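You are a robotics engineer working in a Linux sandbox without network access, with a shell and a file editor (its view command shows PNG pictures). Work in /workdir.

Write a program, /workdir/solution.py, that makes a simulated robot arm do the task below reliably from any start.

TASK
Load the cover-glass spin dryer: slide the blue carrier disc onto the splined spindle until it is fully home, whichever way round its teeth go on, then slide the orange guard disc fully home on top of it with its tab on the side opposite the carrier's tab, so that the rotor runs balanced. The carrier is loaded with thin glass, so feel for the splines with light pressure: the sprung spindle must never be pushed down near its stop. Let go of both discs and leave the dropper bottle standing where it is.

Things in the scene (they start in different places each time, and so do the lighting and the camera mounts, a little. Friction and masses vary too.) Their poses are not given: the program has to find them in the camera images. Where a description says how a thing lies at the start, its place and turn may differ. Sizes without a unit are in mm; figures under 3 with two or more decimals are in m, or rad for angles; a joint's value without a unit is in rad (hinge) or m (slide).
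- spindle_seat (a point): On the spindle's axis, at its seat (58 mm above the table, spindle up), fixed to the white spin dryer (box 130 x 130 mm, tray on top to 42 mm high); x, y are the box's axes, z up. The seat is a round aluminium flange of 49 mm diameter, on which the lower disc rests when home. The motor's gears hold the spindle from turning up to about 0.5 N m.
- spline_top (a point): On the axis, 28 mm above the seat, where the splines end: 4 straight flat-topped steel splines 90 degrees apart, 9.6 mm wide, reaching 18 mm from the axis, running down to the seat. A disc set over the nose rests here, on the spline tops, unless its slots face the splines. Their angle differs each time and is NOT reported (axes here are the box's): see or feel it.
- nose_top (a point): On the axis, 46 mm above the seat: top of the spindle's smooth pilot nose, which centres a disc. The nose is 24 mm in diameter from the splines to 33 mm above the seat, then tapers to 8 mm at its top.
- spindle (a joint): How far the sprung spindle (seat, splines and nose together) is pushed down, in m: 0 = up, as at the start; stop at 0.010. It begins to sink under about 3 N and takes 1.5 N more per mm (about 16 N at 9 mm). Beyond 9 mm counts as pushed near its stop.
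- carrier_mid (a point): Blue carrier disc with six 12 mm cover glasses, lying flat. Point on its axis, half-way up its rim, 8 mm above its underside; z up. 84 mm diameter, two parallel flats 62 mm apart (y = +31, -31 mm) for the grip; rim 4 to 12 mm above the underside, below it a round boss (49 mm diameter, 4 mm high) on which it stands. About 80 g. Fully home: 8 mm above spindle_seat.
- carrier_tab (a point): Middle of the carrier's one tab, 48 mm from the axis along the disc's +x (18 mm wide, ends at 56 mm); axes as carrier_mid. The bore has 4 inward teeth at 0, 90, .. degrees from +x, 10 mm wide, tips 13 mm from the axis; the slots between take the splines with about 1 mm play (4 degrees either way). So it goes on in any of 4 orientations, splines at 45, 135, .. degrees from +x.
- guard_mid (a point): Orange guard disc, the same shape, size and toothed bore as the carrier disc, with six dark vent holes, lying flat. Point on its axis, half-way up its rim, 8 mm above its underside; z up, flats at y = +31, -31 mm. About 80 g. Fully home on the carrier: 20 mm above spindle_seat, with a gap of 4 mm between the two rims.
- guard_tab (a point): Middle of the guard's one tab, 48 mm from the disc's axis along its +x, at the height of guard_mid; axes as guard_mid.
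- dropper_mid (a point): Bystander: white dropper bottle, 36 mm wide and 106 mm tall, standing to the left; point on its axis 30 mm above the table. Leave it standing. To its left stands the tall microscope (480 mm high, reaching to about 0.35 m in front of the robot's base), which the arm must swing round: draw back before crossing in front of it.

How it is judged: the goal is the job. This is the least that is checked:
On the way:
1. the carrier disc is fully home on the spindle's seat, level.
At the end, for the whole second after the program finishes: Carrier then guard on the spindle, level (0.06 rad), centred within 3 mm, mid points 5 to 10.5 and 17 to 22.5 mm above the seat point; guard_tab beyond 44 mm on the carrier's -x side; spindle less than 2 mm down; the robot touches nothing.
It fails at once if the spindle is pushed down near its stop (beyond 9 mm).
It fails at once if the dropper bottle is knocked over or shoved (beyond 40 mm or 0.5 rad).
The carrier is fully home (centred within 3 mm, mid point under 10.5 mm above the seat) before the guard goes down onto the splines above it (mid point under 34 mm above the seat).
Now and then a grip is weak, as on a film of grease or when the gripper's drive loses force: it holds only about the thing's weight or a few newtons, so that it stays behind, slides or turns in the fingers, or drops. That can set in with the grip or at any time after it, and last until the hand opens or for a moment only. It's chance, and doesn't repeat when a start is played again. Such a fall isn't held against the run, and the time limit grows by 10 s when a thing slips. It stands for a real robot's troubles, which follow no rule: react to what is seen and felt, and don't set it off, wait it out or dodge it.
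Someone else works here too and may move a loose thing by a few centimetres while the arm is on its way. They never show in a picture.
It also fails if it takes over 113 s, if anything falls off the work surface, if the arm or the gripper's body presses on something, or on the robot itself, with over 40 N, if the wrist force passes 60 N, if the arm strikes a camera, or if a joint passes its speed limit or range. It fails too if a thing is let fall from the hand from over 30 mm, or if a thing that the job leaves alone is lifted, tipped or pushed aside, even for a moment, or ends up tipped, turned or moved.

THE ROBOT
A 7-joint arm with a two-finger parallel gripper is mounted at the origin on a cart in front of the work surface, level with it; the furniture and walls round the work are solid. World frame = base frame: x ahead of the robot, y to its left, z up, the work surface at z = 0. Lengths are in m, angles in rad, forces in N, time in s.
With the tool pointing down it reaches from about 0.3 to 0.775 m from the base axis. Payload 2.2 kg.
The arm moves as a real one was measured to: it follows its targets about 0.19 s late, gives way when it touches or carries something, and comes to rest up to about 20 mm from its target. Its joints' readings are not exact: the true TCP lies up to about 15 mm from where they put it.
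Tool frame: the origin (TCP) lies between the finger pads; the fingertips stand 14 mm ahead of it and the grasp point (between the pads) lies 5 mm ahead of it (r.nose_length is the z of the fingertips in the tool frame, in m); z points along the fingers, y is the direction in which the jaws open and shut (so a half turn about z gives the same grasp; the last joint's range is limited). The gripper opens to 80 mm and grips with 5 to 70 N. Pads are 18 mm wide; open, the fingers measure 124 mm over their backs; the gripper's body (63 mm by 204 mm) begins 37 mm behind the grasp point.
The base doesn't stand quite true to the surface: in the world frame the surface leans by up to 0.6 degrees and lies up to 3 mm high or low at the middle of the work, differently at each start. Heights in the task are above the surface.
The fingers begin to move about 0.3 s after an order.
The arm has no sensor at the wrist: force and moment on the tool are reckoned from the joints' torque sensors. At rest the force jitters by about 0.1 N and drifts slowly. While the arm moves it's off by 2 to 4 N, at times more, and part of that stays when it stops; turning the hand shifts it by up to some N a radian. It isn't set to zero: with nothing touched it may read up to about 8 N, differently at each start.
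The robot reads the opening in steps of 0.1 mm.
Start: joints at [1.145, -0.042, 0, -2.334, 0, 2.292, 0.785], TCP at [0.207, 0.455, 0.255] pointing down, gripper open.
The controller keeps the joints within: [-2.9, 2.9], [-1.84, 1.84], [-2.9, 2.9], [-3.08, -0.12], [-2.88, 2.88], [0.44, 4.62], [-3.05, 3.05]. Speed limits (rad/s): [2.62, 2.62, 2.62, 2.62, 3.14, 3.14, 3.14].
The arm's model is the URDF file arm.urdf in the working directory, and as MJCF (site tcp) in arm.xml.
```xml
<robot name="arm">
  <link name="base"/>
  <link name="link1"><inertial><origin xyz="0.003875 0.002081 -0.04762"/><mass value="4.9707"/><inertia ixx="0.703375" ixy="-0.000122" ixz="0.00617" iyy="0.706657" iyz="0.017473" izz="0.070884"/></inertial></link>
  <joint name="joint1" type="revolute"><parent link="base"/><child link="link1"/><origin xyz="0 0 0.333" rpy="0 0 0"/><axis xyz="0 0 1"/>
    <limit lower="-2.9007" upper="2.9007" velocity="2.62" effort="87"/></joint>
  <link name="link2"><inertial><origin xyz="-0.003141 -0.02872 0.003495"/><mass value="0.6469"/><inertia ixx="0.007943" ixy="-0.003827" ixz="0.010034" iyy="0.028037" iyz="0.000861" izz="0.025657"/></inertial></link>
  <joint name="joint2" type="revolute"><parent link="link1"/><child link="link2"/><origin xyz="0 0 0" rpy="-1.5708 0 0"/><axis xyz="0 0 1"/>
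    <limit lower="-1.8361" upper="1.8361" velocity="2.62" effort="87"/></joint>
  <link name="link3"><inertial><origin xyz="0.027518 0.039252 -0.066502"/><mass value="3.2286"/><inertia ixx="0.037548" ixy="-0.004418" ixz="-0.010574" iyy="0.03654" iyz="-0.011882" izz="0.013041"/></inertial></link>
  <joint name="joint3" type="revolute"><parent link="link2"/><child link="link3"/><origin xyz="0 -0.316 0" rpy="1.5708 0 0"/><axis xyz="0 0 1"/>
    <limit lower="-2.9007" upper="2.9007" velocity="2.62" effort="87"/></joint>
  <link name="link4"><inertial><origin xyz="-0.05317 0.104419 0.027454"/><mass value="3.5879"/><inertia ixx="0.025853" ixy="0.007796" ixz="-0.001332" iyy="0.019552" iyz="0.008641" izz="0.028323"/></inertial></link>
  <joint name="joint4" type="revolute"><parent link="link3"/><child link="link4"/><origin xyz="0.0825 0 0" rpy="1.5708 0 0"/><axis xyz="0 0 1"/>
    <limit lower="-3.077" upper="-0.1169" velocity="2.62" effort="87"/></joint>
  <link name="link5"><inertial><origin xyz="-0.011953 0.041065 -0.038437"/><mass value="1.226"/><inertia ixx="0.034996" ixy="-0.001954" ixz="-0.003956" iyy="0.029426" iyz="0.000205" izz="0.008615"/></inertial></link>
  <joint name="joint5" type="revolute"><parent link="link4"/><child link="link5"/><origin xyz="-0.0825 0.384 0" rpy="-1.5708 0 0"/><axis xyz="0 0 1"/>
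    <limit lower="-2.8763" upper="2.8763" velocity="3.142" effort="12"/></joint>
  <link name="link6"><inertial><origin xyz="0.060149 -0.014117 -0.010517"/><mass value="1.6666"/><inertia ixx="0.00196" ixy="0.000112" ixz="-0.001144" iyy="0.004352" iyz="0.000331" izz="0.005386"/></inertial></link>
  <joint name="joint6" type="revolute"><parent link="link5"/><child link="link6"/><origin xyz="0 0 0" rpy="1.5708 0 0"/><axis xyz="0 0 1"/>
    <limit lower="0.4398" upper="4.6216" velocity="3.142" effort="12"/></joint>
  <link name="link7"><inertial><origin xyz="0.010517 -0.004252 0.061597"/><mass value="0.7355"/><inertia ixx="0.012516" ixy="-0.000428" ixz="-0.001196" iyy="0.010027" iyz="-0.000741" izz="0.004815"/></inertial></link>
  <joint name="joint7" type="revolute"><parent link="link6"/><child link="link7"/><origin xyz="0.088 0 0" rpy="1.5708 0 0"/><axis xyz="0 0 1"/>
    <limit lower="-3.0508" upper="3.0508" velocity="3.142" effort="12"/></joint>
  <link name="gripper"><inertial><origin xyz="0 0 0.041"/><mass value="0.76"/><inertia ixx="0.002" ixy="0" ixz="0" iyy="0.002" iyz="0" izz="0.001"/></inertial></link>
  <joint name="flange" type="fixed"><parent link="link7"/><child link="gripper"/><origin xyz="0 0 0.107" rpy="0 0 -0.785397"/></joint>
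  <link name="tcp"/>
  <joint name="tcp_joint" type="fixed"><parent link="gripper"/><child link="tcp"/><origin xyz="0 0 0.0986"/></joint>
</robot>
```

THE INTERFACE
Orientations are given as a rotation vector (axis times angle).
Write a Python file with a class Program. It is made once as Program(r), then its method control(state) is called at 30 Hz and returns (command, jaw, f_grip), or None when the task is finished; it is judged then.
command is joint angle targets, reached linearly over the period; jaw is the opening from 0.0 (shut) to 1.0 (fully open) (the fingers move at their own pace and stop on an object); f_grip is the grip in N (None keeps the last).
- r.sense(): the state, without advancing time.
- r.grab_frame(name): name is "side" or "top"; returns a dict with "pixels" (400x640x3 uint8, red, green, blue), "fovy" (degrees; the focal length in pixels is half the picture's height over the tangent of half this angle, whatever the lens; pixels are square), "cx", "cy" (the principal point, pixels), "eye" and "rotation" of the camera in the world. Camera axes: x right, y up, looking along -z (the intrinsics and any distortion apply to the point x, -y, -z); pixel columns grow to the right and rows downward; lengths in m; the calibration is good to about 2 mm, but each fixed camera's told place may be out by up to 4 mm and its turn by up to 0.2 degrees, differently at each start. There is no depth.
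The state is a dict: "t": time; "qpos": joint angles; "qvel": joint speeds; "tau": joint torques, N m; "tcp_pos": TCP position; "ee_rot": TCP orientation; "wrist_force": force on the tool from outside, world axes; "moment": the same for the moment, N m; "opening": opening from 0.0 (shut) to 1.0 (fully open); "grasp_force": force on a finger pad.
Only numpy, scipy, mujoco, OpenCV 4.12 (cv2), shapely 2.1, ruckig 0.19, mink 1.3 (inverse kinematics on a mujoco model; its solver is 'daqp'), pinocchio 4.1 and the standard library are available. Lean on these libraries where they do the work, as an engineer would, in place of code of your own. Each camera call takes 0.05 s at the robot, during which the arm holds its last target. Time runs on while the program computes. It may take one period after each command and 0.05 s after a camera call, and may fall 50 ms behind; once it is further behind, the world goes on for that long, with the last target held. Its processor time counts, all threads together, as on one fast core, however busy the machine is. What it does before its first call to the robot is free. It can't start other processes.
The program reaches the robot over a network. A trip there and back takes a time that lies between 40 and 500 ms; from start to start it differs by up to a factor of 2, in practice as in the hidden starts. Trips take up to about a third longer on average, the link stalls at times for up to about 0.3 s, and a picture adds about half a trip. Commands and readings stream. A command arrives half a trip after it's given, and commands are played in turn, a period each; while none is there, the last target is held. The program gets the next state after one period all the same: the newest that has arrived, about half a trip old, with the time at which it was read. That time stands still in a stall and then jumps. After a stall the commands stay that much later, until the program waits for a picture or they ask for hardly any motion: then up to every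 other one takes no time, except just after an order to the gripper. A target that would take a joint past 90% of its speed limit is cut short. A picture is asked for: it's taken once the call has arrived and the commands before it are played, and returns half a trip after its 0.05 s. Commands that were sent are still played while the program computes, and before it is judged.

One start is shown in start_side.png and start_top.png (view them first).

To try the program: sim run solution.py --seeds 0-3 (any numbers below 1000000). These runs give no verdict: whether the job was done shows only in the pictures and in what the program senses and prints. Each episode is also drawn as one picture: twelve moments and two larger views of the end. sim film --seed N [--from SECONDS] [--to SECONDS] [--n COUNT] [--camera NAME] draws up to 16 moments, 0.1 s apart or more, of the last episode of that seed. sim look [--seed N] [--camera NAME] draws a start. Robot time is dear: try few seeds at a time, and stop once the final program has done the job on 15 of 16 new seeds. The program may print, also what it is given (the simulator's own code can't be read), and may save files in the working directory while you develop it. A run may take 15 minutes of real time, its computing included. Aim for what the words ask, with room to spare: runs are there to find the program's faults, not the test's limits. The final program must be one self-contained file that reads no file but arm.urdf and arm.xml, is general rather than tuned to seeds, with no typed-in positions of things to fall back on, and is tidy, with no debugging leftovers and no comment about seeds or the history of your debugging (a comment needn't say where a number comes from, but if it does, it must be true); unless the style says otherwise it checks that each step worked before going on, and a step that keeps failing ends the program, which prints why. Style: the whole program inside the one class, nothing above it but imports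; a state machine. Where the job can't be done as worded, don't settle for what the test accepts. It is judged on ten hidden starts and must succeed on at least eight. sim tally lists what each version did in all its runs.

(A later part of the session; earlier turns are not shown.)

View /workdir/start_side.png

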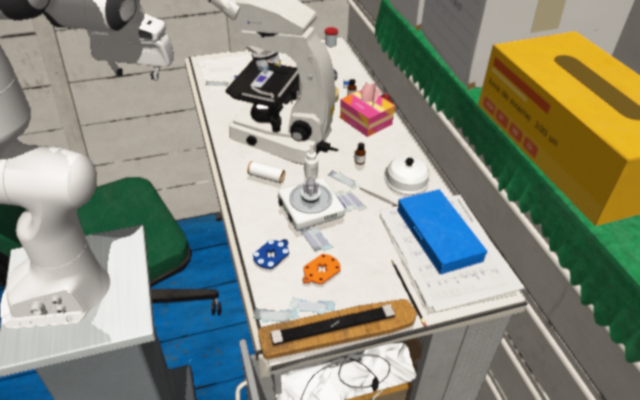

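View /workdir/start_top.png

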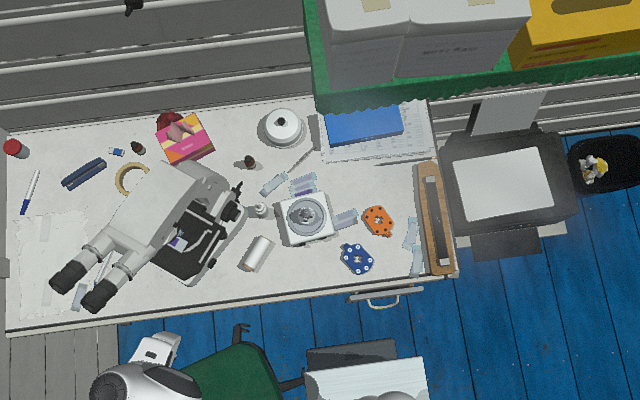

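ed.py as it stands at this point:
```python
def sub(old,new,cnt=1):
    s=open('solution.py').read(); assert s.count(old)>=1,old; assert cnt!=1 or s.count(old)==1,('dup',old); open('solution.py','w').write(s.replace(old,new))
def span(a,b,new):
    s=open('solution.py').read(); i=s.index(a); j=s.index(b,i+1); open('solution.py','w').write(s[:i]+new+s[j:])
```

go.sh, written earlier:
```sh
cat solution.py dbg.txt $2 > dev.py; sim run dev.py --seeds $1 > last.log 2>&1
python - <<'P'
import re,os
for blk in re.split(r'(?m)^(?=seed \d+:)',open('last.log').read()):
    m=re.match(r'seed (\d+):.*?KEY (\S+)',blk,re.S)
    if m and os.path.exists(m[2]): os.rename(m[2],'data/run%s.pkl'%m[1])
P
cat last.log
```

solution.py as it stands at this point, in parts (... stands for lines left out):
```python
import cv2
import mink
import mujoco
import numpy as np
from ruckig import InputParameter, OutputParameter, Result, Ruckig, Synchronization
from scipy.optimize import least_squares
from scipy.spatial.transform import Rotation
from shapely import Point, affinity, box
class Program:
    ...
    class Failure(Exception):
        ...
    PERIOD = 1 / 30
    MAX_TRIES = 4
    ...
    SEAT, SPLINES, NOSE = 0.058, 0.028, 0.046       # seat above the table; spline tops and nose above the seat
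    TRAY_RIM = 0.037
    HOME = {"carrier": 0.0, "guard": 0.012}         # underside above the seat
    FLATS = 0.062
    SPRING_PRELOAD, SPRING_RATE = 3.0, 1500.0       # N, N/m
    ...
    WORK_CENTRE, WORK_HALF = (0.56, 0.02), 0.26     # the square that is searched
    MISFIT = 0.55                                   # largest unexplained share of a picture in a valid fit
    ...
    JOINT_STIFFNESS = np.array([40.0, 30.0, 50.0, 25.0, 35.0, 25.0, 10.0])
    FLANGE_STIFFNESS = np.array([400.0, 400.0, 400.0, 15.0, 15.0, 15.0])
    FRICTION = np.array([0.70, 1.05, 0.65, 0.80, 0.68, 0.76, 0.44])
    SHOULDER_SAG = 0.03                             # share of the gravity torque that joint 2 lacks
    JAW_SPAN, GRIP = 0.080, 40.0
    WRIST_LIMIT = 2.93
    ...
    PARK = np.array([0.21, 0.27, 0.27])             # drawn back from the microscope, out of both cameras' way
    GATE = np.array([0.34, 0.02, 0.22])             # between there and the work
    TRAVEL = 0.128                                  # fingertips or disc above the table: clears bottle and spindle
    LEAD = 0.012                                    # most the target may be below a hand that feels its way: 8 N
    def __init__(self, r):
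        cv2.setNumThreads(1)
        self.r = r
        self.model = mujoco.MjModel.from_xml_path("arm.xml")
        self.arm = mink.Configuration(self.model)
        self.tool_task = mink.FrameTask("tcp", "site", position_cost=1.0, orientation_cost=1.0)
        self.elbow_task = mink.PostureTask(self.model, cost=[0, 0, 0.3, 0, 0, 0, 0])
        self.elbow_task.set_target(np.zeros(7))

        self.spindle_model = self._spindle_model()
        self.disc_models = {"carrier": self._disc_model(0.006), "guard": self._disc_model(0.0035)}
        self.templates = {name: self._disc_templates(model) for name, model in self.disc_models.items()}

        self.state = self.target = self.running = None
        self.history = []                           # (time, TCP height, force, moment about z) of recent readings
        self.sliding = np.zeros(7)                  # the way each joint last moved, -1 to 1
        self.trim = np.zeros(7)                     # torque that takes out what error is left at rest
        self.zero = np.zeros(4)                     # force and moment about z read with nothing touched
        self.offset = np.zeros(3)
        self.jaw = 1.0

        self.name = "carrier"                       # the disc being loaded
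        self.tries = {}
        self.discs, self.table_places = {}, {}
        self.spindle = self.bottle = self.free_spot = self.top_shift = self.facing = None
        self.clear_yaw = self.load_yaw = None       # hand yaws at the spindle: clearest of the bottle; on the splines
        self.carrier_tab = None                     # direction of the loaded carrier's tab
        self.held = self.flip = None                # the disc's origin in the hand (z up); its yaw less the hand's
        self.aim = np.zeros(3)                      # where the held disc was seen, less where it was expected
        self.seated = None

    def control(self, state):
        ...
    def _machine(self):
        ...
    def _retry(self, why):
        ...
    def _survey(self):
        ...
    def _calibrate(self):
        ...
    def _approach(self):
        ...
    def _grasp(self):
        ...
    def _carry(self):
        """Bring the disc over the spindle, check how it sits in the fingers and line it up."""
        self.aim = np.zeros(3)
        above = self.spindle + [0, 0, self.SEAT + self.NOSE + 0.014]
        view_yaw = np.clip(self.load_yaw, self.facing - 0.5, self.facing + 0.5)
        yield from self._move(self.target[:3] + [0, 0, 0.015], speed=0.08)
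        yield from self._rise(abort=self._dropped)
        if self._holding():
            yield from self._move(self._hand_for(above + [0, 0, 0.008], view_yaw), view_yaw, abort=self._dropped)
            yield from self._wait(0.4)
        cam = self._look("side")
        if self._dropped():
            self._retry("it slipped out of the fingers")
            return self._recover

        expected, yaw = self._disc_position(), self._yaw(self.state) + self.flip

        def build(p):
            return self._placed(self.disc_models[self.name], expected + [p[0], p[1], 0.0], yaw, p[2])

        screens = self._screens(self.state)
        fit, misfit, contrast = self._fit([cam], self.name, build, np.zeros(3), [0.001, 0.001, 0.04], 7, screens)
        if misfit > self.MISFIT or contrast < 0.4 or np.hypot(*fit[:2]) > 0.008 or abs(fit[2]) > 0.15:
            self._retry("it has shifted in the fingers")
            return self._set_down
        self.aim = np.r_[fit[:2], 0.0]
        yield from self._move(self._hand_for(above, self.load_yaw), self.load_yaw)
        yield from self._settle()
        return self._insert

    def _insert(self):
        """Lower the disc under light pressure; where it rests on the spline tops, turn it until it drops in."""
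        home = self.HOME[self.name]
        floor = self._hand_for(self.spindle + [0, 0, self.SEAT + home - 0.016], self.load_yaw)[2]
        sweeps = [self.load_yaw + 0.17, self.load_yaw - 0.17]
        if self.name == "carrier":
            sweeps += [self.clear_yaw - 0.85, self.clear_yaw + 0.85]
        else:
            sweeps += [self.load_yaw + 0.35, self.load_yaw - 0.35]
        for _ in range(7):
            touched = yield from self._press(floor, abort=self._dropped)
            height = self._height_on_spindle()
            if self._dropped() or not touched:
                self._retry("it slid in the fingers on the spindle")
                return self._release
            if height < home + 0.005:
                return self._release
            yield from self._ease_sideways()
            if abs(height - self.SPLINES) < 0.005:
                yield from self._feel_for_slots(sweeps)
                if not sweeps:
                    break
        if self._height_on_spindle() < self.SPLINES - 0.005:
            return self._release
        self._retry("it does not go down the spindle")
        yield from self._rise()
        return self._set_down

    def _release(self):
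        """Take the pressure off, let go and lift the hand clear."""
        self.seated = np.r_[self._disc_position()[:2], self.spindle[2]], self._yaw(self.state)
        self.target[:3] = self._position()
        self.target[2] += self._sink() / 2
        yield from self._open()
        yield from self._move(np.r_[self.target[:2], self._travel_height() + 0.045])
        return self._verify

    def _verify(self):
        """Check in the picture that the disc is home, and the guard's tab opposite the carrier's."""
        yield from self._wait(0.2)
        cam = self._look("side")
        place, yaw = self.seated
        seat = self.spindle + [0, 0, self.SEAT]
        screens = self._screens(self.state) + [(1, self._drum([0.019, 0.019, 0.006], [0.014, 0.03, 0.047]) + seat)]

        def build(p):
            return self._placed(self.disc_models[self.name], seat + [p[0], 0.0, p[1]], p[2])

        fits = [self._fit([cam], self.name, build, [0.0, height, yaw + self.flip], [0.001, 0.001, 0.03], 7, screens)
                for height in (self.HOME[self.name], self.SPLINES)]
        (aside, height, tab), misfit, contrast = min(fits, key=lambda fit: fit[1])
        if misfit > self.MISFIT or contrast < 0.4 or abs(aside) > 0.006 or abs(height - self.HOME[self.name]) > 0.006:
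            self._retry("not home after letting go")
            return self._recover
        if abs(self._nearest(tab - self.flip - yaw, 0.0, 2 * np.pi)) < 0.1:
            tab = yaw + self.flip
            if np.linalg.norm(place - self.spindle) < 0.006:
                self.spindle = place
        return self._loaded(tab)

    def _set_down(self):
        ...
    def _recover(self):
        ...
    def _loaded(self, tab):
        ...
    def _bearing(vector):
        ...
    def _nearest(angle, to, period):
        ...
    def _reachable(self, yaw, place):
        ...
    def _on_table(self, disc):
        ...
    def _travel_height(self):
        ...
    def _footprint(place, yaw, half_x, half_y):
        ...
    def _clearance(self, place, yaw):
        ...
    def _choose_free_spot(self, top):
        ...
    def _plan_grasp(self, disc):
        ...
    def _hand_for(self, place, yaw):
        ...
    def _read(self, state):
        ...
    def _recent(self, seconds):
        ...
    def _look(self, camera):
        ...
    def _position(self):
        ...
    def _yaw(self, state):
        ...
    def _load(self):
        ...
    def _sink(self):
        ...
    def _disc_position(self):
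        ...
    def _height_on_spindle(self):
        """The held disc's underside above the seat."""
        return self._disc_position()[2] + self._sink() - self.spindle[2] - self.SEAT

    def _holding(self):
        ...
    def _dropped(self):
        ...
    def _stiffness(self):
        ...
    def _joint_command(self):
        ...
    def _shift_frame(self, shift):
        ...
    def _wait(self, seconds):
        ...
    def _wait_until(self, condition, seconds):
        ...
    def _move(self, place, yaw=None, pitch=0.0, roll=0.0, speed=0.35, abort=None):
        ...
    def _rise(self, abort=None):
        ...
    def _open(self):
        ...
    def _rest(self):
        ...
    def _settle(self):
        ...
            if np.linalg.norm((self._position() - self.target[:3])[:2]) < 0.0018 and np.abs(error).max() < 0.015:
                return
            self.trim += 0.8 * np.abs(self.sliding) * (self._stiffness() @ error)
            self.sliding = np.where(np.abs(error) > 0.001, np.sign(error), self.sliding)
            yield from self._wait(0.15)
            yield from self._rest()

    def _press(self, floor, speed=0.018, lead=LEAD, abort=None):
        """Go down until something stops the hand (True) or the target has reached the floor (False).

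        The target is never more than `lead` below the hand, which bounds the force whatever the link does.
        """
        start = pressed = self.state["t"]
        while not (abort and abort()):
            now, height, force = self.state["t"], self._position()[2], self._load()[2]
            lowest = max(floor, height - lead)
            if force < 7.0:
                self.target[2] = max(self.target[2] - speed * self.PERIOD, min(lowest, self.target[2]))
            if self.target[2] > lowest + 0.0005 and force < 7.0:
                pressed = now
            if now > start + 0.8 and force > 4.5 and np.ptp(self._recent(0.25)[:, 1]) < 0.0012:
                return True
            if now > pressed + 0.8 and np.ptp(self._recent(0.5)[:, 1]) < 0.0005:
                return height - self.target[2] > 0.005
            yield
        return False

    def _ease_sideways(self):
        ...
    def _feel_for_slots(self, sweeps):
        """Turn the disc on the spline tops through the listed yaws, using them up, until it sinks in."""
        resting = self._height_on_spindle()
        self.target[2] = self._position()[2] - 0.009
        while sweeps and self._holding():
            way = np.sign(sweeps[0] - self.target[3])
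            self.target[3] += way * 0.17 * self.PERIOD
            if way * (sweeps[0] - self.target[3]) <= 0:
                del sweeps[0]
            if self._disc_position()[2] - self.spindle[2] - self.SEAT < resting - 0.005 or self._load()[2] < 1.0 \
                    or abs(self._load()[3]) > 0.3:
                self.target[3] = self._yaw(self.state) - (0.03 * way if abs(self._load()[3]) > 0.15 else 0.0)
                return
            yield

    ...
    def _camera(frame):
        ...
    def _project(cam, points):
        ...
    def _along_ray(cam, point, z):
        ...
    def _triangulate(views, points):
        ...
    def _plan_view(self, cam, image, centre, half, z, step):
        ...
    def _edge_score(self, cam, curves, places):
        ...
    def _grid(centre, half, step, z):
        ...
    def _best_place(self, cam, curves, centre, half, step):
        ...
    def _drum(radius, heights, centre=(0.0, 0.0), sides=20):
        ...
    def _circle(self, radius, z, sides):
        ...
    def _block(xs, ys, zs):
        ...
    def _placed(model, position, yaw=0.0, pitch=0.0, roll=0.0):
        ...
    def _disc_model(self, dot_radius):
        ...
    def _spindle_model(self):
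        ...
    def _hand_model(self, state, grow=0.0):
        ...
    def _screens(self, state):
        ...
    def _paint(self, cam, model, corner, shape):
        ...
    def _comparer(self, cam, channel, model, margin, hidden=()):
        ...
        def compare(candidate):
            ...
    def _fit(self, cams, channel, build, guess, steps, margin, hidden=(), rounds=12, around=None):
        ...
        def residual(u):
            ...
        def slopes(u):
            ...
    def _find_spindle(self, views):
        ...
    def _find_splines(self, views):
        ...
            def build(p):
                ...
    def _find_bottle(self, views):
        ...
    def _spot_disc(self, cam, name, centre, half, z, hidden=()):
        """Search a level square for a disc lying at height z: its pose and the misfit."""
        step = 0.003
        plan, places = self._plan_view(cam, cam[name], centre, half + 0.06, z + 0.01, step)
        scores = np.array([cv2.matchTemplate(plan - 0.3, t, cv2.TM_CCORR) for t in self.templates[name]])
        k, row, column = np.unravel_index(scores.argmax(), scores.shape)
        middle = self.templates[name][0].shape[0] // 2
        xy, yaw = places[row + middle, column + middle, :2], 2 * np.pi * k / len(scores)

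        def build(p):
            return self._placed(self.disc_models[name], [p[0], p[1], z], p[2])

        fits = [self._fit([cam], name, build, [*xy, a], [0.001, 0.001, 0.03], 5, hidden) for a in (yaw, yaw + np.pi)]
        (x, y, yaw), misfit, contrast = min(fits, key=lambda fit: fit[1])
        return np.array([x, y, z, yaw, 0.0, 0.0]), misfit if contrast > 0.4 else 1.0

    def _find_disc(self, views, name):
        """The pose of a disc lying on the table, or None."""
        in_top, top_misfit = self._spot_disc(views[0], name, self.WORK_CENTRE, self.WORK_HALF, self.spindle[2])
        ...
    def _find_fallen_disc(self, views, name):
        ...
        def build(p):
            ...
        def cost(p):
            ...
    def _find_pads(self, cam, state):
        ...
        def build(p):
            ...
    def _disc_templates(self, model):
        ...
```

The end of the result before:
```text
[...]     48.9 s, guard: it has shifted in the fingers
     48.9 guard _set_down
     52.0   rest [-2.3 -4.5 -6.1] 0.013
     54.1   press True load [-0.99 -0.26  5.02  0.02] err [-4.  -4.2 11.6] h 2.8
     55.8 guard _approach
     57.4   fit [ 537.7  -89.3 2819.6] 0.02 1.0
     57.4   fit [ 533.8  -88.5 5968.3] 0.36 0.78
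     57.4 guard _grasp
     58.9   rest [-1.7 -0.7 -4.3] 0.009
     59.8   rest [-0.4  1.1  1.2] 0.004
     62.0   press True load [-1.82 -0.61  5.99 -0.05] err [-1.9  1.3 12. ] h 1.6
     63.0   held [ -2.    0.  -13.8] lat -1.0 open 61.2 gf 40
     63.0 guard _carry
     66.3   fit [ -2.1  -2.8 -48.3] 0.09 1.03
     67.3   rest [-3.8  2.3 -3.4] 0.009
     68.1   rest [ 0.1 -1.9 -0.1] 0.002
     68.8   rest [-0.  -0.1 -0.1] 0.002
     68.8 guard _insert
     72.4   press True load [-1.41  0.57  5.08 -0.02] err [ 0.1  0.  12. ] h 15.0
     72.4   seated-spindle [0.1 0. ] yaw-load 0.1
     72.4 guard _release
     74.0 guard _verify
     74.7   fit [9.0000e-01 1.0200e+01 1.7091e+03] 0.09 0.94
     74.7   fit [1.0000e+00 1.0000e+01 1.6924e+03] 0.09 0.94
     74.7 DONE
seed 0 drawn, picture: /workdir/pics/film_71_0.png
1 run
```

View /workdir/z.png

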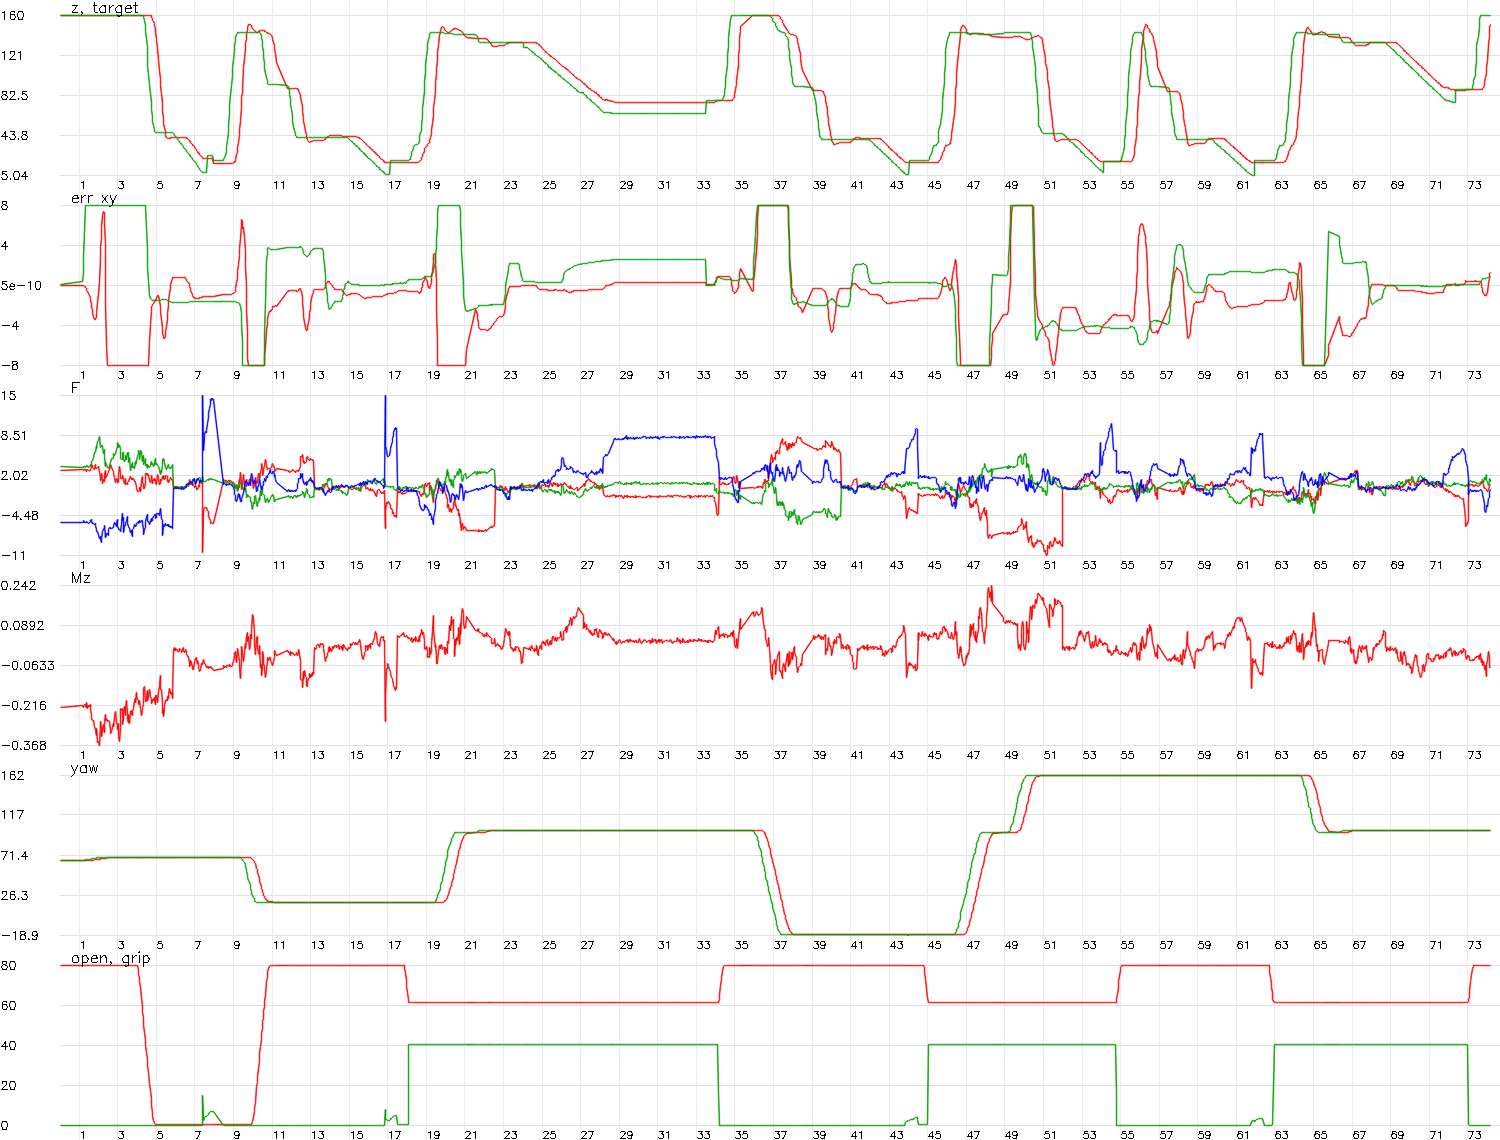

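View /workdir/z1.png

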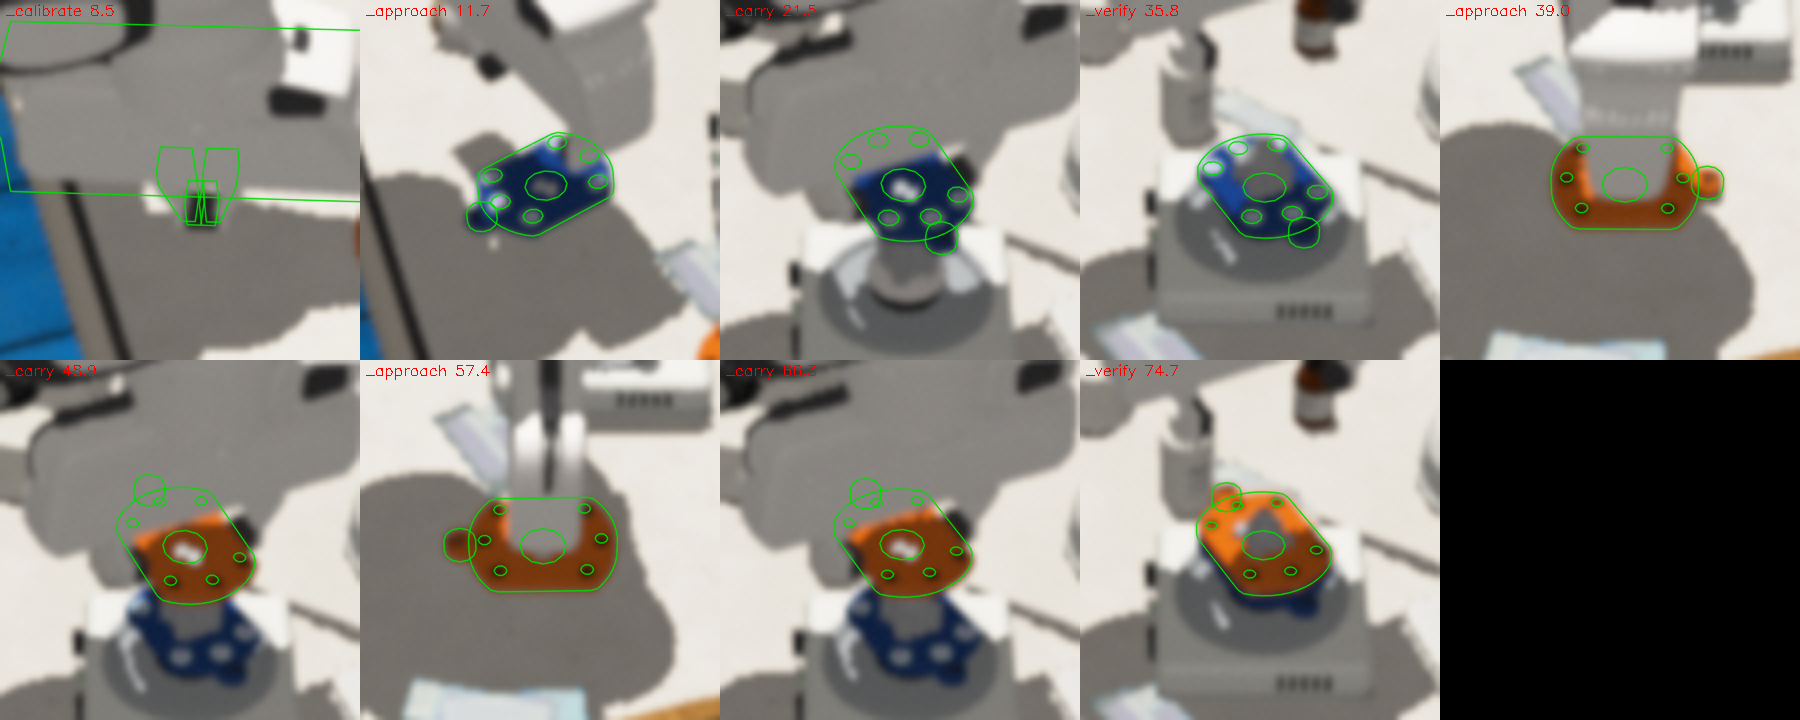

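```bash
cd /workdir; python - <<'E'
from ed import *
span("        def build(p):\n            return self._placed(self.disc_models[self.name], expected","        self.aim = np.r_[fit","""        def build(p):
            return self._placed(self.disc_models[self.name], expected + [p[0], p[1], 0.0], yaw, *p[2:])

        screens = self._screens(self.state)
        fit, misfit, contrast = self._fit([cam], self.name, build, [0, 0], [0.001, 0.001], 7, screens)
        tilted, tilted_misfit, _ = self._fit([cam], self.name, build, [0, 0, 0], [0.001, 0.001, 0.04], 7, screens)
        turned = abs(tilted[2]) > 0.25 and tilted_misfit < 0.85 * misfit
        if misfit > self.MISFIT or contrast < 0.4 or np.hypot(*fit) > 0.008 or turned:
            self._retry("it has shifted in the fingers")
            return self._set_down
""")
sub("np.r_[fit[:2], 0.0]","np.r_[fit, 0.0]")
sub("if height < home + 0.005:","if height < home + 0.008:")
sub("abs(height - self.SPLINES) < 0.005","abs(height - self.SPLINES) < 0.008")
sub("self._height_on_spindle() < self.SPLINES - 0.005","self._height_on_spindle() < self.SPLINES - 0.008")
sub("self._disc_position()[2] + self._sink() - self.spindle[2] - self.SEAT","self._disc_position()[2] + self._sink() - self.spindle[2] - self.SEAT - self.seat_error")
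sub("        self.seated = None\n","        self.seat_error = 0.0                       # the seat's height as felt, less its height as seen\n        self.seated = None                          # place, height and hand yaw at which the disc was let go\n")
sub("self.spindle[2]], self._yaw(self.state)","self.spindle[2]], self._height_on_spindle(), self._yaw(self.state)")
sub("place, yaw = self.seated","place, felt, yaw = self.seated")
sub("""                self.spindle = place
""","""                self.spindle = place
            if abs(felt - self.HOME[self.name]) < 0.008:
                self.seat_error += felt - self.HOME[self.name]
""")
sub("""        resting = self._height_on_spindle()
""","""        resting = self._position()[2] + self._sink()
""")
sub("self._disc_position()[2] - self.spindle[2] - self.SEAT < resting - 0.005","self._position()[2] < resting - 0.005")
sub("""        fits = [self._fit([cam], name, build, [*xy, a], [0.001, 0.001, 0.03], 5, hidden) for a in (yaw, yaw + np.pi)]
""","""        guesses = [(*xy, yaw), (*xy, yaw + np.pi)] + ([centre[[0, 1, 3]]] if len(centre) > 3 else [])
        fits = [self._fit([cam], name, build, guess, [0.001, 0.001, 0.03], 5, hidden) for guess in guesses]
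""")
E
sed -i "s/if s.cur!='_survey' and (r\[1\]<.45 or s.cur not in('_approach',))/if s.cur not in('_survey','_approach')/; s/yield from super()._rest(); s.P.*/yield from super()._rest()/" dbg.txt
python - <<'E'
s=open('/workdir/dbg.txt').read()
s=s.replace("    def _press(","""    def _settle(s):
        yield from super()._settle(); s.P('  settled',mm(s._position()-s.target[:3]),np.abs(s.arm.q-s.state['qpos']).max().round(3))
    def _spot_disc(s,cam,n,c,*a):
        r=super()._spot_disc(cam,n,c,*a)
        if s.cur=='_approach': s.P('  seen',mm(r[0][:2]-c[:2]),np.degrees(s._nearest(r[0][3]-c[3],0,2*np.pi)).round(1),round(r[1],2))
        return r
    def _press(""").replace("s.P(s.name,s.cur)","(s.cur in('_approach','_recover','_set_down')) and s.P(s.name,s.cur)").replace("s.P('  fit',","s.P('  fit'+s.cur,")
s+="np.set_printoptions(suppress=True)\n"
open('/workdir/dbg.txt','w').write(s)
E
sh go.sh 1,2,3,11,20,50
```

```text
seed 1: ran (69.84 s, 0.86 s of it while the program computed)
  peaks (forces smoothed over 0.04 s; joint_speed as a share of its limit): {'wrist_N': 14.89, 'joint_speed': 0.61}
  printed:
    KEY data/r_3164730.pkl
      3.5 spindle [601.3 111.1  -8.9] bottle [455.9  97.3  -8.9] load [3. 5.] spot [431.   17.6  -7.5] clr [130, 3]
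      7.3   press True load [-1.99  0.3   9.42 -0.14] err [-1.  -0.4 13.1] h 13.1
      8.1   fit_calibrate [-2.5  9.6] 0.18 -0.93
      9.0   offset [ -2.5   9.6 -14. ]
      9.0 carrier _approach
     11.2   seen [0.3 0.5] 0.0 0.18
     14.4   settled [-0.6 -0.2  0.4] 0.003
     16.6   press True load [-7.04 -0.52  8.34 -0.12] err [-0.7 -0.2 12. ] h 0.1
     17.5   held [  0.4  -0.  -13.7] lat 0.2 open 61.2 gf 40
     20.8   fit_carry [ 6. -1.] 0.15 0.94
     20.8   fit_carry [  7.5   2.6 -93.1] 0.14 0.93
     23.2   settled [ 0.2 -1.  -0. ] 0.005
     25.8   press True load [0.5  1.05 4.54 0.  ] err [-0.   2.6 12. ] h 30.9
     28.3   press True load [ 0.24  1.05  4.56 -0.1 ] err [ 0.7  3.5 12. ] h 2.8
     28.3   seated-spindle [0.8 3.6] yaw-load 1.0
     30.5   fit_verify [ 1.4  0.9 45.1] 0.17 0.85
     30.5   fit_verify [   3.3   55.6 -258.6] 0.84 -0.32
     30.5 guard _approach
     33.6   seen [-0.4 -0.2] -1.7 0.06
     36.8   settled [-0.7 -0.4  0.5] 0.003
     38.8   press True load [-2.63 -0.1   8.14 -0.02] err [-0.8 -0.3 11.8] h 0.4
     39.8   held [ -0.2   0.  -13.8] lat -0.5 open 63.4 gf 38
     43.9   fit_carry [ -3.8 -16.2] 0.09 1.07
     43.9   fit_carry [ -2.9 -14.4  45.1] 0.09 1.07
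    43.9 s, guard: it has shifted in the fingers
     43.9 guard _set_down
     49.1   press True load [ 0.76  0.15  5.9  -0.09] err [-2.2  5.2 12. ] h 2.5
     50.7 guard _approach
     52.4   seen [ -3.9 -11.7] 4.0 0.06
     54.0   settled [ 0.   1.2 -3.1] 0.011
     56.1   press True load [-3.5   0.74  8.48 -0.14] err [-1.2  0.9 11.2] h 0.4
     57.1   held [-12.6  -0.  -13.7] lat 1.3 open 61.2 gf 40
     60.3   fit_carry [ 7.5 -1. ] 0.06 1.04
     60.3   fit_carry [ 8.5  1.8 63.2] 0.06 1.04
     62.7   settled [-0.2 -1.2 -0.5] 0.005
     66.1   press True load [-0.93  0.86  5.3   0.02] err [-0.6  0.1 12. ] h 13.2
     66.1   seated-spindle [-0.6  0. ] yaw-load -0.0
     68.3   fit_verify [   1.6    9.  3218.2] 0.06 0.98
     68.3   fit_verify [   1.5    9.  3218.6] 0.06 0.99
     68.3 DONE
seed 2: ran (57.05 s, 0.79 s of it while the program computed)
  peaks (forces smoothed over 0.04 s; joint_speed as a share of its limit): {'wrist_N': 17.83, 'joint_speed': 0.53}; upsets: ['carrier was moved 19 mm at 5.0 s']
  printed:
    KEY data/r_2871245.pkl
      3.7 spindle [603.2 147.7   5.1] bottle [734.  173.1   5.1] load [-17.  11.] spot [429.4   7.6   4.6] clr [66, 111]
      8.3   press True load [-4.08 -0.14  9.24 -0.  ] err [-0.9 -0.6 16.1] h -1.0
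      9.2   fit_calibrate [-5.8  1.5] 0.12 -0.86
     10.1   offset [-5.8  1.5  0.5]
     10.1 carrier _approach
     12.7   seen [17.3 -8.5] 1.0 0.17
    12.7 s, carrier: it has been moved
     13.4 carrier _approach
     15.4   seen [ 0.4 -0.3] -0.2 0.2
     17.0   settled [ 0.  -0.7 -3.2] 0.008
     19.2   press True load [-3.09  2.65  7.57 -0.1 ] err [-1.9 -0.6 12. ] h 1.4
     20.2   held [  1.9   0.  -13.7] lat -0.3 open 61.3 gf 35
     23.6   fit_carry [-0.1 -3. ] 0.18 0.94
     23.6   fit_carry [ -1.1  -4.6 -41.6] 0.18 0.95
     26.4   settled [-0.5 -0.2 -0.3] 0.002
     28.8   press True load [ 1.   -0.3   5.68  0.13] err [ 0.2 -0.3 12.2] h 33.2
     32.4   press True load [-0.3   0.95  4.51 -0.02] err [ 0.8 -1.1 12.3] h 4.8
     32.4   seated-spindle [ 0.9 -0.8] yaw-load 7.5
     35.0   fit_verify [  -0.1    1.5 2998.7] 0.18 0.83
     35.0   fit_verify [   3.5   50.  3167.1] 0.84 -0.32
     35.0 guard _approach
     37.5   seen [1.5 1.2] 6.0 0.07
     39.2   settled [ 0.1  0.9 -3.1] 0.01
     41.2   press True load [-2.23 -1.11  5.06  0.05] err [-1.2  0.6 12. ] h 2.2
     42.3   held [  1.   -0.  -13.7] lat 1.1 open 61.9 gf 39
     45.5   fit_carry [-1.3 -4.3] 0.1 1.03
     45.5   fit_carry [ -0.9  -2.5 -37.6] 0.1 1.02
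     48.2   settled [-0.1 -1.3 -0.4] 0.002
     50.7   press True load [-0.99  1.15  4.54 -0.02] err [-0.2 -1.3 12. ] h 26.5
     53.0   press True load [-2.11 -0.56  4.59 -0.03] err [-0.2 -1.3 12. ] h 11.0
     53.0   seated-spindle [-0.2 -1.3] yaw-load 5.4
     55.4   fit_verify [  -1.6   13.6 -122.4] 0.08 0.94
     55.4   fit_verify [  -1.8   13.6 -123.6] 0.08 0.94
     55.4 DONE
seed 3: ran (50.91 s, 0.82 s of it while the program computed)
  peaks (forces smoothed over 0.04 s; joint_speed as a share of its limit): {'wrist_N': 12.83, 'joint_speed': 0.51}; upsets: ['carrier was moved 25 mm at 3.2 s']
  printed:
    KEY data/r_2912228.pkl
      3.4 spindle [613.9  45.2  -3.2] bottle [594.1 213.1  -3.2] load [57. 68.] spot [ 578.4 -102.8   -2.9] clr [47, 191]
      7.9   press True load [-1.62 -1.01  6.34 -0.06] err [-2.9 -1.9 16. ] h 8.0
      8.7   fit_calibrate [-2.6  5.2] 0.19 -0.89
      9.5   offset [-2.6  5.2 -7.7]
      9.5 carrier _approach
     11.8   seen [-13.9  21.1] 2.0 0.2
    11.8 s, carrier: it has been moved
     12.5 carrier _approach
     14.3   seen [0.8 0.2] -1.1 0.24
     15.7   settled [-0.4  1.3 -3.3] 0.011
     17.8   press True load [-5.87  0.77 10.22  0.03] err [-1.5  1.1 10.4] h -1.0
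     18.7   held [ -1.4  -0.  -13.7] lat 1.0 open 61.3 gf 40
     21.9   fit_carry [3.9 2.4] 0.18 0.92
     21.9   fit_carry [  4.5   4.1 -49.1] 0.17 0.92
     23.6   settled [-0.5  0.4 -0.8] 0.002
     27.6   press True load [-1.62  0.61  4.54  0.06] err [ 0.   1.2 12. ] h 2.8
     27.6   seated-spindle [0.1 1.2] yaw-load 0.1
     29.8   fit_verify [ -0.1   0.6 999. ] 0.18 0.8
     29.8   fit_verify [  0.5   0.8 994.3] 0.19 0.8
     29.8 guard _approach
     32.2   seen [0.7 1.4] 0.2 0.13
     35.2   settled [-1.3 -0.6  0.7] 0.004
     37.4   press True load [-5.39  1.46 10.46 -0.08] err [-1.2 -0.2 10.4] h -1.6
     38.3   held [  0.7  -0.  -13.8] lat 0.7 open 61.2 gf 40
     41.5   fit_carry [ 2.4 -1.3] 0.07 1.04
     41.5   fit_carry [ 3.7  1.7 73.9] 0.07 1.03
     43.9   settled [-0.1  0.2 -0.6] 0.002
     47.3   press True load [ 0.77 -1.3   5.1  -0.04] err [ 0.2  0.1 12. ] h 12.6
     47.3   seated-spindle [0.2 0.1] yaw-load 0.0
     49.4   fit_verify [   0.    10.7 4135. ] 0.12 0.9
     49.4   fit_verify [  -0.2   10.7 4140.8] 0.11 0.9
     49.4 DONE
seed 11: ran (90.99 s, 1.1 s of it while the program computed)
  peaks (forces smoothed over 0.04 s; joint_speed as a share of its limit): {'wrist_N': 17.08, 'joint_speed': 0.65}
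  printed:
    KEY data/r_2773177.pkl
      3.7 spindle [599.6  56.1   2.5] bottle [629.1 194.2   2.5] load [39. 78.] spot [448.2 -16.2   2.9] clr [87, 111]
      8.5   press True load [-2.58 -1.51  9.33 -0.14] err [-1.2 -1.4 16. ] h 0.1
      9.4   fit_calibrate [-6.6  0.4] 0.24 -0.58
     10.3   offset [-6.6  0.4  0. ]
     10.3 carrier _approach
     13.1   seen [0.4 2.7] 0.6 0.36
     16.5   settled [-1.  -0.4  0.8] 0.004
     18.7   press True load [-4.16 -2.19  7.9   0.17] err [-1.  -0.3 12.1] h 0.3
     19.8   held [  0.7   0.  -13.8] lat -0.5 open 61.2 gf 40
     23.1   fit_carry [ 0.7 -3.3] 0.51 0.39
     23.1   fit_carry [  2.5   1.5 139. ] 0.49 0.4
    23.1 s, carrier: it has shifted in the fingers
     23.1 carrier _set_down
     28.7   press True load [-1.5   0.83  4.64  0.07] err [-2.   2.8 12. ] h 0.4
     30.4 carrier _approach
     32.1   seen [-2.6  0.5] 0.4 0.37
     34.8   settled [-0.6 -0.6  1.7] 0.006
     37.3   press True load [-2.83 -1.11  6.95  0.09] err [-1.2 -0.6 12. ] h 0.3
     38.3   held [  0.7   0.  -13.8] lat -0.8 open 61.2 gf 40
     41.6   fit_carry [ 1.4 -1.5] 0.55 0.36
     41.6   fit_carry [  0.9   0.2 123.1] 0.51 0.4
    41.6 s, carrier: it has shifted in the fingers
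     41.6 carrier _set_down
     47.3   press True load [ 0.79 -0.8   5.81 -0.04] err [-2.6  4.7 12. ] h 0.4
     49.1 carrier _approach
     50.7   seen [-4.5  3.1] 0.3 0.35
     52.3   settled [-0.3  1.2 -3.6] 0.011
     54.6   press True load [-3.82 -0.59  8.89  0.21] err [-1.8  0.9 12. ] h 0.1
     55.6   held [  2.1  -0.  -13.7] lat 1.0 open 61.2 gf 40
     59.0   fit_carry [-0.6 -3.9] 0.46 0.4
     59.0   fit_carry [ 1.1 -1.  65.6] 0.48 0.41
     60.9   settled [ 0.4 -1.7 -0.3] 0.004
     65.4   press True load [-1.05 -0.76  4.81 -0.04] err [ 1.4 -1.2 12. ] h 3.7
     65.4   seated-spindle [ 1.5 -1.2] yaw-load -0.1
     67.9   fit_verify [   0.9    2.6 3811.9] 0.26 0.53
     67.9   fit_verify [   1.6    4.  3812.3] 0.28 0.53
     67.9 guard _approach
     71.0   seen [-0.3  1.9] -0.0 0.1
     74.4   settled [-1.  -0.3  1.1] 0.004
     76.5   press True load [-2.83  1.02  6.36  0.08] err [-1.8 -0.3 12. ] h 2.4
     77.6   held [  0.3   0.  -13.8] lat -1.5 open 61.3 gf 36
     81.5   fit_carry [ 1.9 -1.8] 0.08 0.93
     81.5   fit_carry [  2.7   0.5 -57.7] 0.07 0.93
     83.5   settled [-0.2  1.1 -0.6] 0.003
     86.9   press True load [0.03 2.1  5.12 0.03] err [ 0.7  1.  12. ] h 13.6
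     86.9   seated-spindle [0.7 1. ] yaw-load 0.0
     89.4   fit_verify [ -1.1  14.9 689.7] 0.13 0.86
     89.4   fit_verify [ -1.   15.1 690.2] 0.13 0.86
     89.4 DONE
seed 20: ran (112.18 s, 1.48 s of it while the program computed)
  peaks (forces smoothed over 0.04 s; joint_speed as a share of its limit): {'wrist_N': 14.59, 'joint_speed': 0.61}; upsets: ['carrier was moved 26 mm at 4.7 s']
  printed:
    KEY data/r_3023157.pkl
      3.4 spindle [590.4   5.4   1.5] bottle [605.4 176.8   1.5] load [101.  70.] spot [435.7  82.1   2.4] clr [73, 64]
      7.6   press True load [-4.19 -1.63  9.15 -0.07] err [-1.2  1.  13.3] h 1.6
      8.3   fit_calibrate [-5.4 -2.4] 0.13 -0.88
      9.2   offset [-5.4 -2.4 -3.3]
      9.2 carrier _approach
     11.7   seen [-20.1  17.2] -1.6 0.13
    11.7 s, carrier: it has been moved
     12.4 carrier _approach
     14.2   seen [-0.7 -1.4] 1.5 0.18
     15.7   settled [ 0.7  1.7 -3.2] 0.009
     17.6   press True load [-1.97  1.31  5.96  0.02] err [-1.   2.1 11.4] h 2.4
     18.5   held [ -0.3  -0.  -13.7] lat 2.2 open 61.4 gf 38
     21.8   fit_carry [-2.  -5.5] 0.13 0.99
     21.8   fit_carry [   0.5    3.8 -275.4] 0.09 1.01
    21.8 s, carrier: it has shifted in the fingers
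     21.8 carrier _set_down
     27.3   press True load [ 0.45 -0.59  5.99  0.16] err [-2.  -2.6  9.6] h 2.5
     28.9 carrier _approach
     30.4   seen [-2.  -3.9] 0.4 0.19
     31.9   settled [ 0.3  0.2 -3.1] 0.008
     33.8   press True load [-5.06  1.91  8.28 -0.15] err [-1.4  0.7  9.7] h 2.5
     34.7   held [  0.8  -0.  -13.8] lat 1.1 open 61.2 gf 40
     38.0   fit_carry [-2.6 -4.9] 0.12 1.0
     38.0   fit_carry [  -0.7    2.7 -209.6] 0.08 1.02
     39.7   settled [-0.   0.3 -0.3] 0.002
     42.2   press True load [-1.35 -1.9   8.32  0.05] err [-1.8 -3.5  8.7] h 35.5
     48.3   press True load [ 1.33 -0.14  8.72  0.02] err [-1.3 -2.3 11. ] h 9.0
     49.1   press True load [ 0.05 -0.45 10.86 -0.04] err [-1.3 -2.3  9.5] h 8.9
     50.0   press True load [ 0.12 -0.31 10.76 -0.02] err [-1.3 -2.3  9.5] h 8.8
     50.8   press True load [ 0.18 -0.29 10.77 -0.02] err [-1.3 -2.3  9.5] h 8.8
     51.7   press True load [ 0.16 -0.38 10.69 -0.02] err [-1.3 -2.3  9.5] h 8.7
     52.5   press True load [ 0.14 -0.34 10.79 -0.03] err [-1.3 -2.3  9.5] h 8.8
     52.5   seated-spindle [-2.8 -4.7] yaw-load -13.8
     54.7   fit_verify [  -0.2   -0.1 1498. ] 0.13 0.88
     54.7   fit_verify [  -0.3   -0.8 1492.3] 0.11 0.89
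     54.7 guard _approach
     57.3   seen [-0.8  2. ] -1.9 0.03
     60.3   settled [-0.6  0.4  0.5] 0.003
     62.3   press True load [-1.79  0.11  6.63  0.04] err [-0.7  0.3 12. ] h 1.5
     63.2   held [ -0.5   0.  -13.7] lat -0.0 open 61.2 gf 40
    64.4 s, guard: it slipped out of the fingers
     64.4 guard _recover
     69.8   fit_recover [ 425.1  -43.2 5782.3] 0.14 1.06
     69.8   fit_recover [ 426.   -43.6 8930. ] 0.24 0.99
     69.8   fit_recover [ 427.6  -46.9    1.2 5778.8  -23.6  -90.6] 0.07 1.03
     69.8   fit_recover [ 428.9  -47.6    1.3 8920.6   36.6   93.4] 0.19 0.95
     71.2 guard _approach
     73.8   seen [-0.7  2.8] -1.2 0.03
     76.8   settled [-0.7  0.3  0.5] 0.003
     78.8   press True load [-2.36 -1.86  5.78 -0.06] err [-0.7  0.3 12. ] h 1.8
     79.7   held [ -0.6   0.  -13.7] lat -0.3 open 61.2 gf 40
    80.9 s, guard: it slipped out of the fingers
     80.9 guard _recover
     86.5   fit_recover [ 422.1  -48.1 5764.8] 0.13 1.06
     86.5   fit_recover [ 422.9  -48.8 8908.4] 0.25 0.98
     86.5   fit_recover [ 424.5  -52.     1.6 5763.9  -36.3  -89.1] 0.07 1.03
     86.5   fit_recover [ 425.8  -52.4    1.1 8907.7   43.5   73.8] 0.19 0.95
     87.9 guard _approach
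     90.5   seen [-0.8  2.6] -0.8 0.03
     93.5   settled [-0.6  0.3  0.5] 0.003
     95.5   press True load [-3.54  0.32  5.62  0.18] err [-0.7  0.3 12. ] h 1.4
     96.4   held [ -0.5   0.  -13.7] lat -0.3 open 61.3 gf 35
     99.7   fit_carry [-0.6  0.4] 0.05 1.05
     99.7   fit_carry [-0.1  2.  41.1] 0.05 1.04
    101.4   settled [-0.1 -0.5 -0.7] 0.002
    103.9   press True load [ 0.86  0.15  4.69 -0.08] err [ 0.5  2.8 12. ] h 32.1
    108.4   press True load [-0.02  1.31  6.77  0.14] err [ 1.5  3.1 12. ] h 16.7
    108.4   seated-spindle [1.6 3.1] yaw-load -4.1
    110.6   fit_verify [   1.4   15.6 4584.4] 0.09 0.95
    110.6   fit_verify [   1.4   15.7 4586.9] 0.09 0.94
    110.6 DONE
seed 50: ran (80.68 s, 0.78 s of it while the program computed)
  peaks (forces smoothed over 0.04 s; joint_speed as a share of its limit): {'wrist_N': 15.2, 'joint_speed': 0.71}
  printed:
    KEY data/r_3148509.pkl
      3.3 spindle [543.4 101.7   2.9] bottle [642.1 202.1   2.9] load [81. 45.] spot [460.8 -28.1   3.2] clr [106, -1]
      7.7   press True load [-4.98  1.32 11.57 -0.17] err [-1.4 -1.9 14.5] h 1.5
      8.3   fit_calibrate [-9.5  2.5] 0.11 -0.92
      9.2   offset [-9.5  2.5 -1.2]
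      9.2 carrier _approach
     11.6   seen [-1.   0.4] 2.0 0.19
     13.8   settled [0.1 1.6 1. ] 0.005
     15.9   press True load [-2.98 -0.22  6.55  0.1 ] err [-1.9  1.9 12. ] h 1.2
     16.8   held [ -2.5   0.  -13.9] lat -0.1 open 61.2 gf 40
     19.9   fit_carry [ 0.2 -2.8] 0.28 0.91
     19.9   fit_carry [-0.4 -5.7 65.9] 0.26 0.92
     21.6   settled [-0.5 -1.5 -0.3] 0.003
     24.1   press True load [-1.86 -0.8   5.6   0.59] err [-0.   1.4 12. ] h 30.8
     25.2   press True load [-0.83  0.    7.04  0.61] err [ 2.4  2.4 12. ] h 30.5
     26.3   press True load [-1.89  0.11  7.8   0.63] err [2.5 2.4 8.9] h 30.1
     27.5   press True load [-1.74 -0.15  7.85  0.64] err [2.5 2.4 9. ] h 30.2
     28.6   press True load [-1.72  0.03  7.62  0.63] err [2.5 2.4 9. ] h 30.0
     29.7   press True load [-2.02  0.19  7.41  0.65] err [2.5 2.4 9. ] h 29.9
     30.9   press True load [-1.03 -0.1   6.23  0.61] err [ 4.4  2.2 12. ] h 29.5
    31.1 s, carrier: it does not go down the spindle
     31.8   seated-spindle [-0.5  1.4] yaw-load -1.7
     31.8 carrier _set_down
     36.7   press True load [-0.48 -1.54  6.44  0.32] err [-3.6 -3.8 10.7] h 1.4
     38.3 carrier _approach
     39.9   seen [-6.  -2.7] -1.1 0.2
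     41.4   settled [-1.4 -0.3 -4.1] 0.008
     43.3   press True load [-2.47 -0.08  4.73  0.25] err [-3.5 -0.  12. ] h 1.2
     44.2   held [ -2.2  -0.  -13.7] lat 2.5 open 61.2 gf 40
     47.3   fit_carry [ 0.1 -2.4] 0.26 0.91
     47.3   fit_carry [  0.5  -0.1 -50.3] 0.27 0.9
     49.2   settled [-0.9  0.2 -0.3] 0.009
     51.8   press True load [ 1.16  1.5   4.56 -0.12] err [-0.1  2.3 12. ] h 30.1
     55.0   press True load [ 1.42  2.69  5.58 -0.53] err [ 0.8  3.6 12. ] h 3.4
     55.0   seated-spindle [1.2 3.7] yaw-load 9.0
     57.2   fit_verify [   0.6    0.9 1527.6] 0.2 0.81
     57.2   fit_verify [   0.3    1.2 1521.8] 0.19 0.82
     57.2 guard _approach
     59.4   seen [-0.1 -0.4] -0.8 0.08
     62.4   settled [-0.6 -0.5  0.4] 0.004
     64.4   press True load [-6.42 -0.59  8.44 -0.24] err [-0.4 -0.6 10.2] h 0.6
     65.3   held [-11.7  -0.  -13.7] lat 4.5 open 61.2 gf 40
     68.3   fit_carry [-1.8  2.5] 0.09 1.02
     68.3   fit_carry [ -2.3   0.4 -44.3] 0.1 1.02
     70.0   settled [-0.2  0.3 -0.7] 0.001
     72.4   press True load [-1.01 -1.88  5.73  0.29] err [-0.4 -1.6 12. ] h 27.7
     77.0   press True load [-1.44  0.58  4.51  0.17] err [ 0.  -0.4 12. ] h 11.5
     77.0   seated-spindle [-2.8 -2.6] yaw-load -8.2
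     79.1   fit_verify [   0.     8.5 4573.8] 0.06 0.97
     79.1   fit_verify [  -0.     8.5 4577.9] 0.06 0.97
     79.1 DONE
seed 1 drawn, picture: /workdir/pics/film_77_1.png
seed 2 drawn, picture: /workdir/pics/film_77_2.png
seed 3 drawn, picture: /workdir/pics/film_77_3.png
seed 11 drawn, picture: /workdir/pics/film_77_11.png
seed 20 drawn, picture: /workdir/pics/film_77_20.png
seed 50 drawn, picture: /workdir/pics/film_77_50.png
6 run
```

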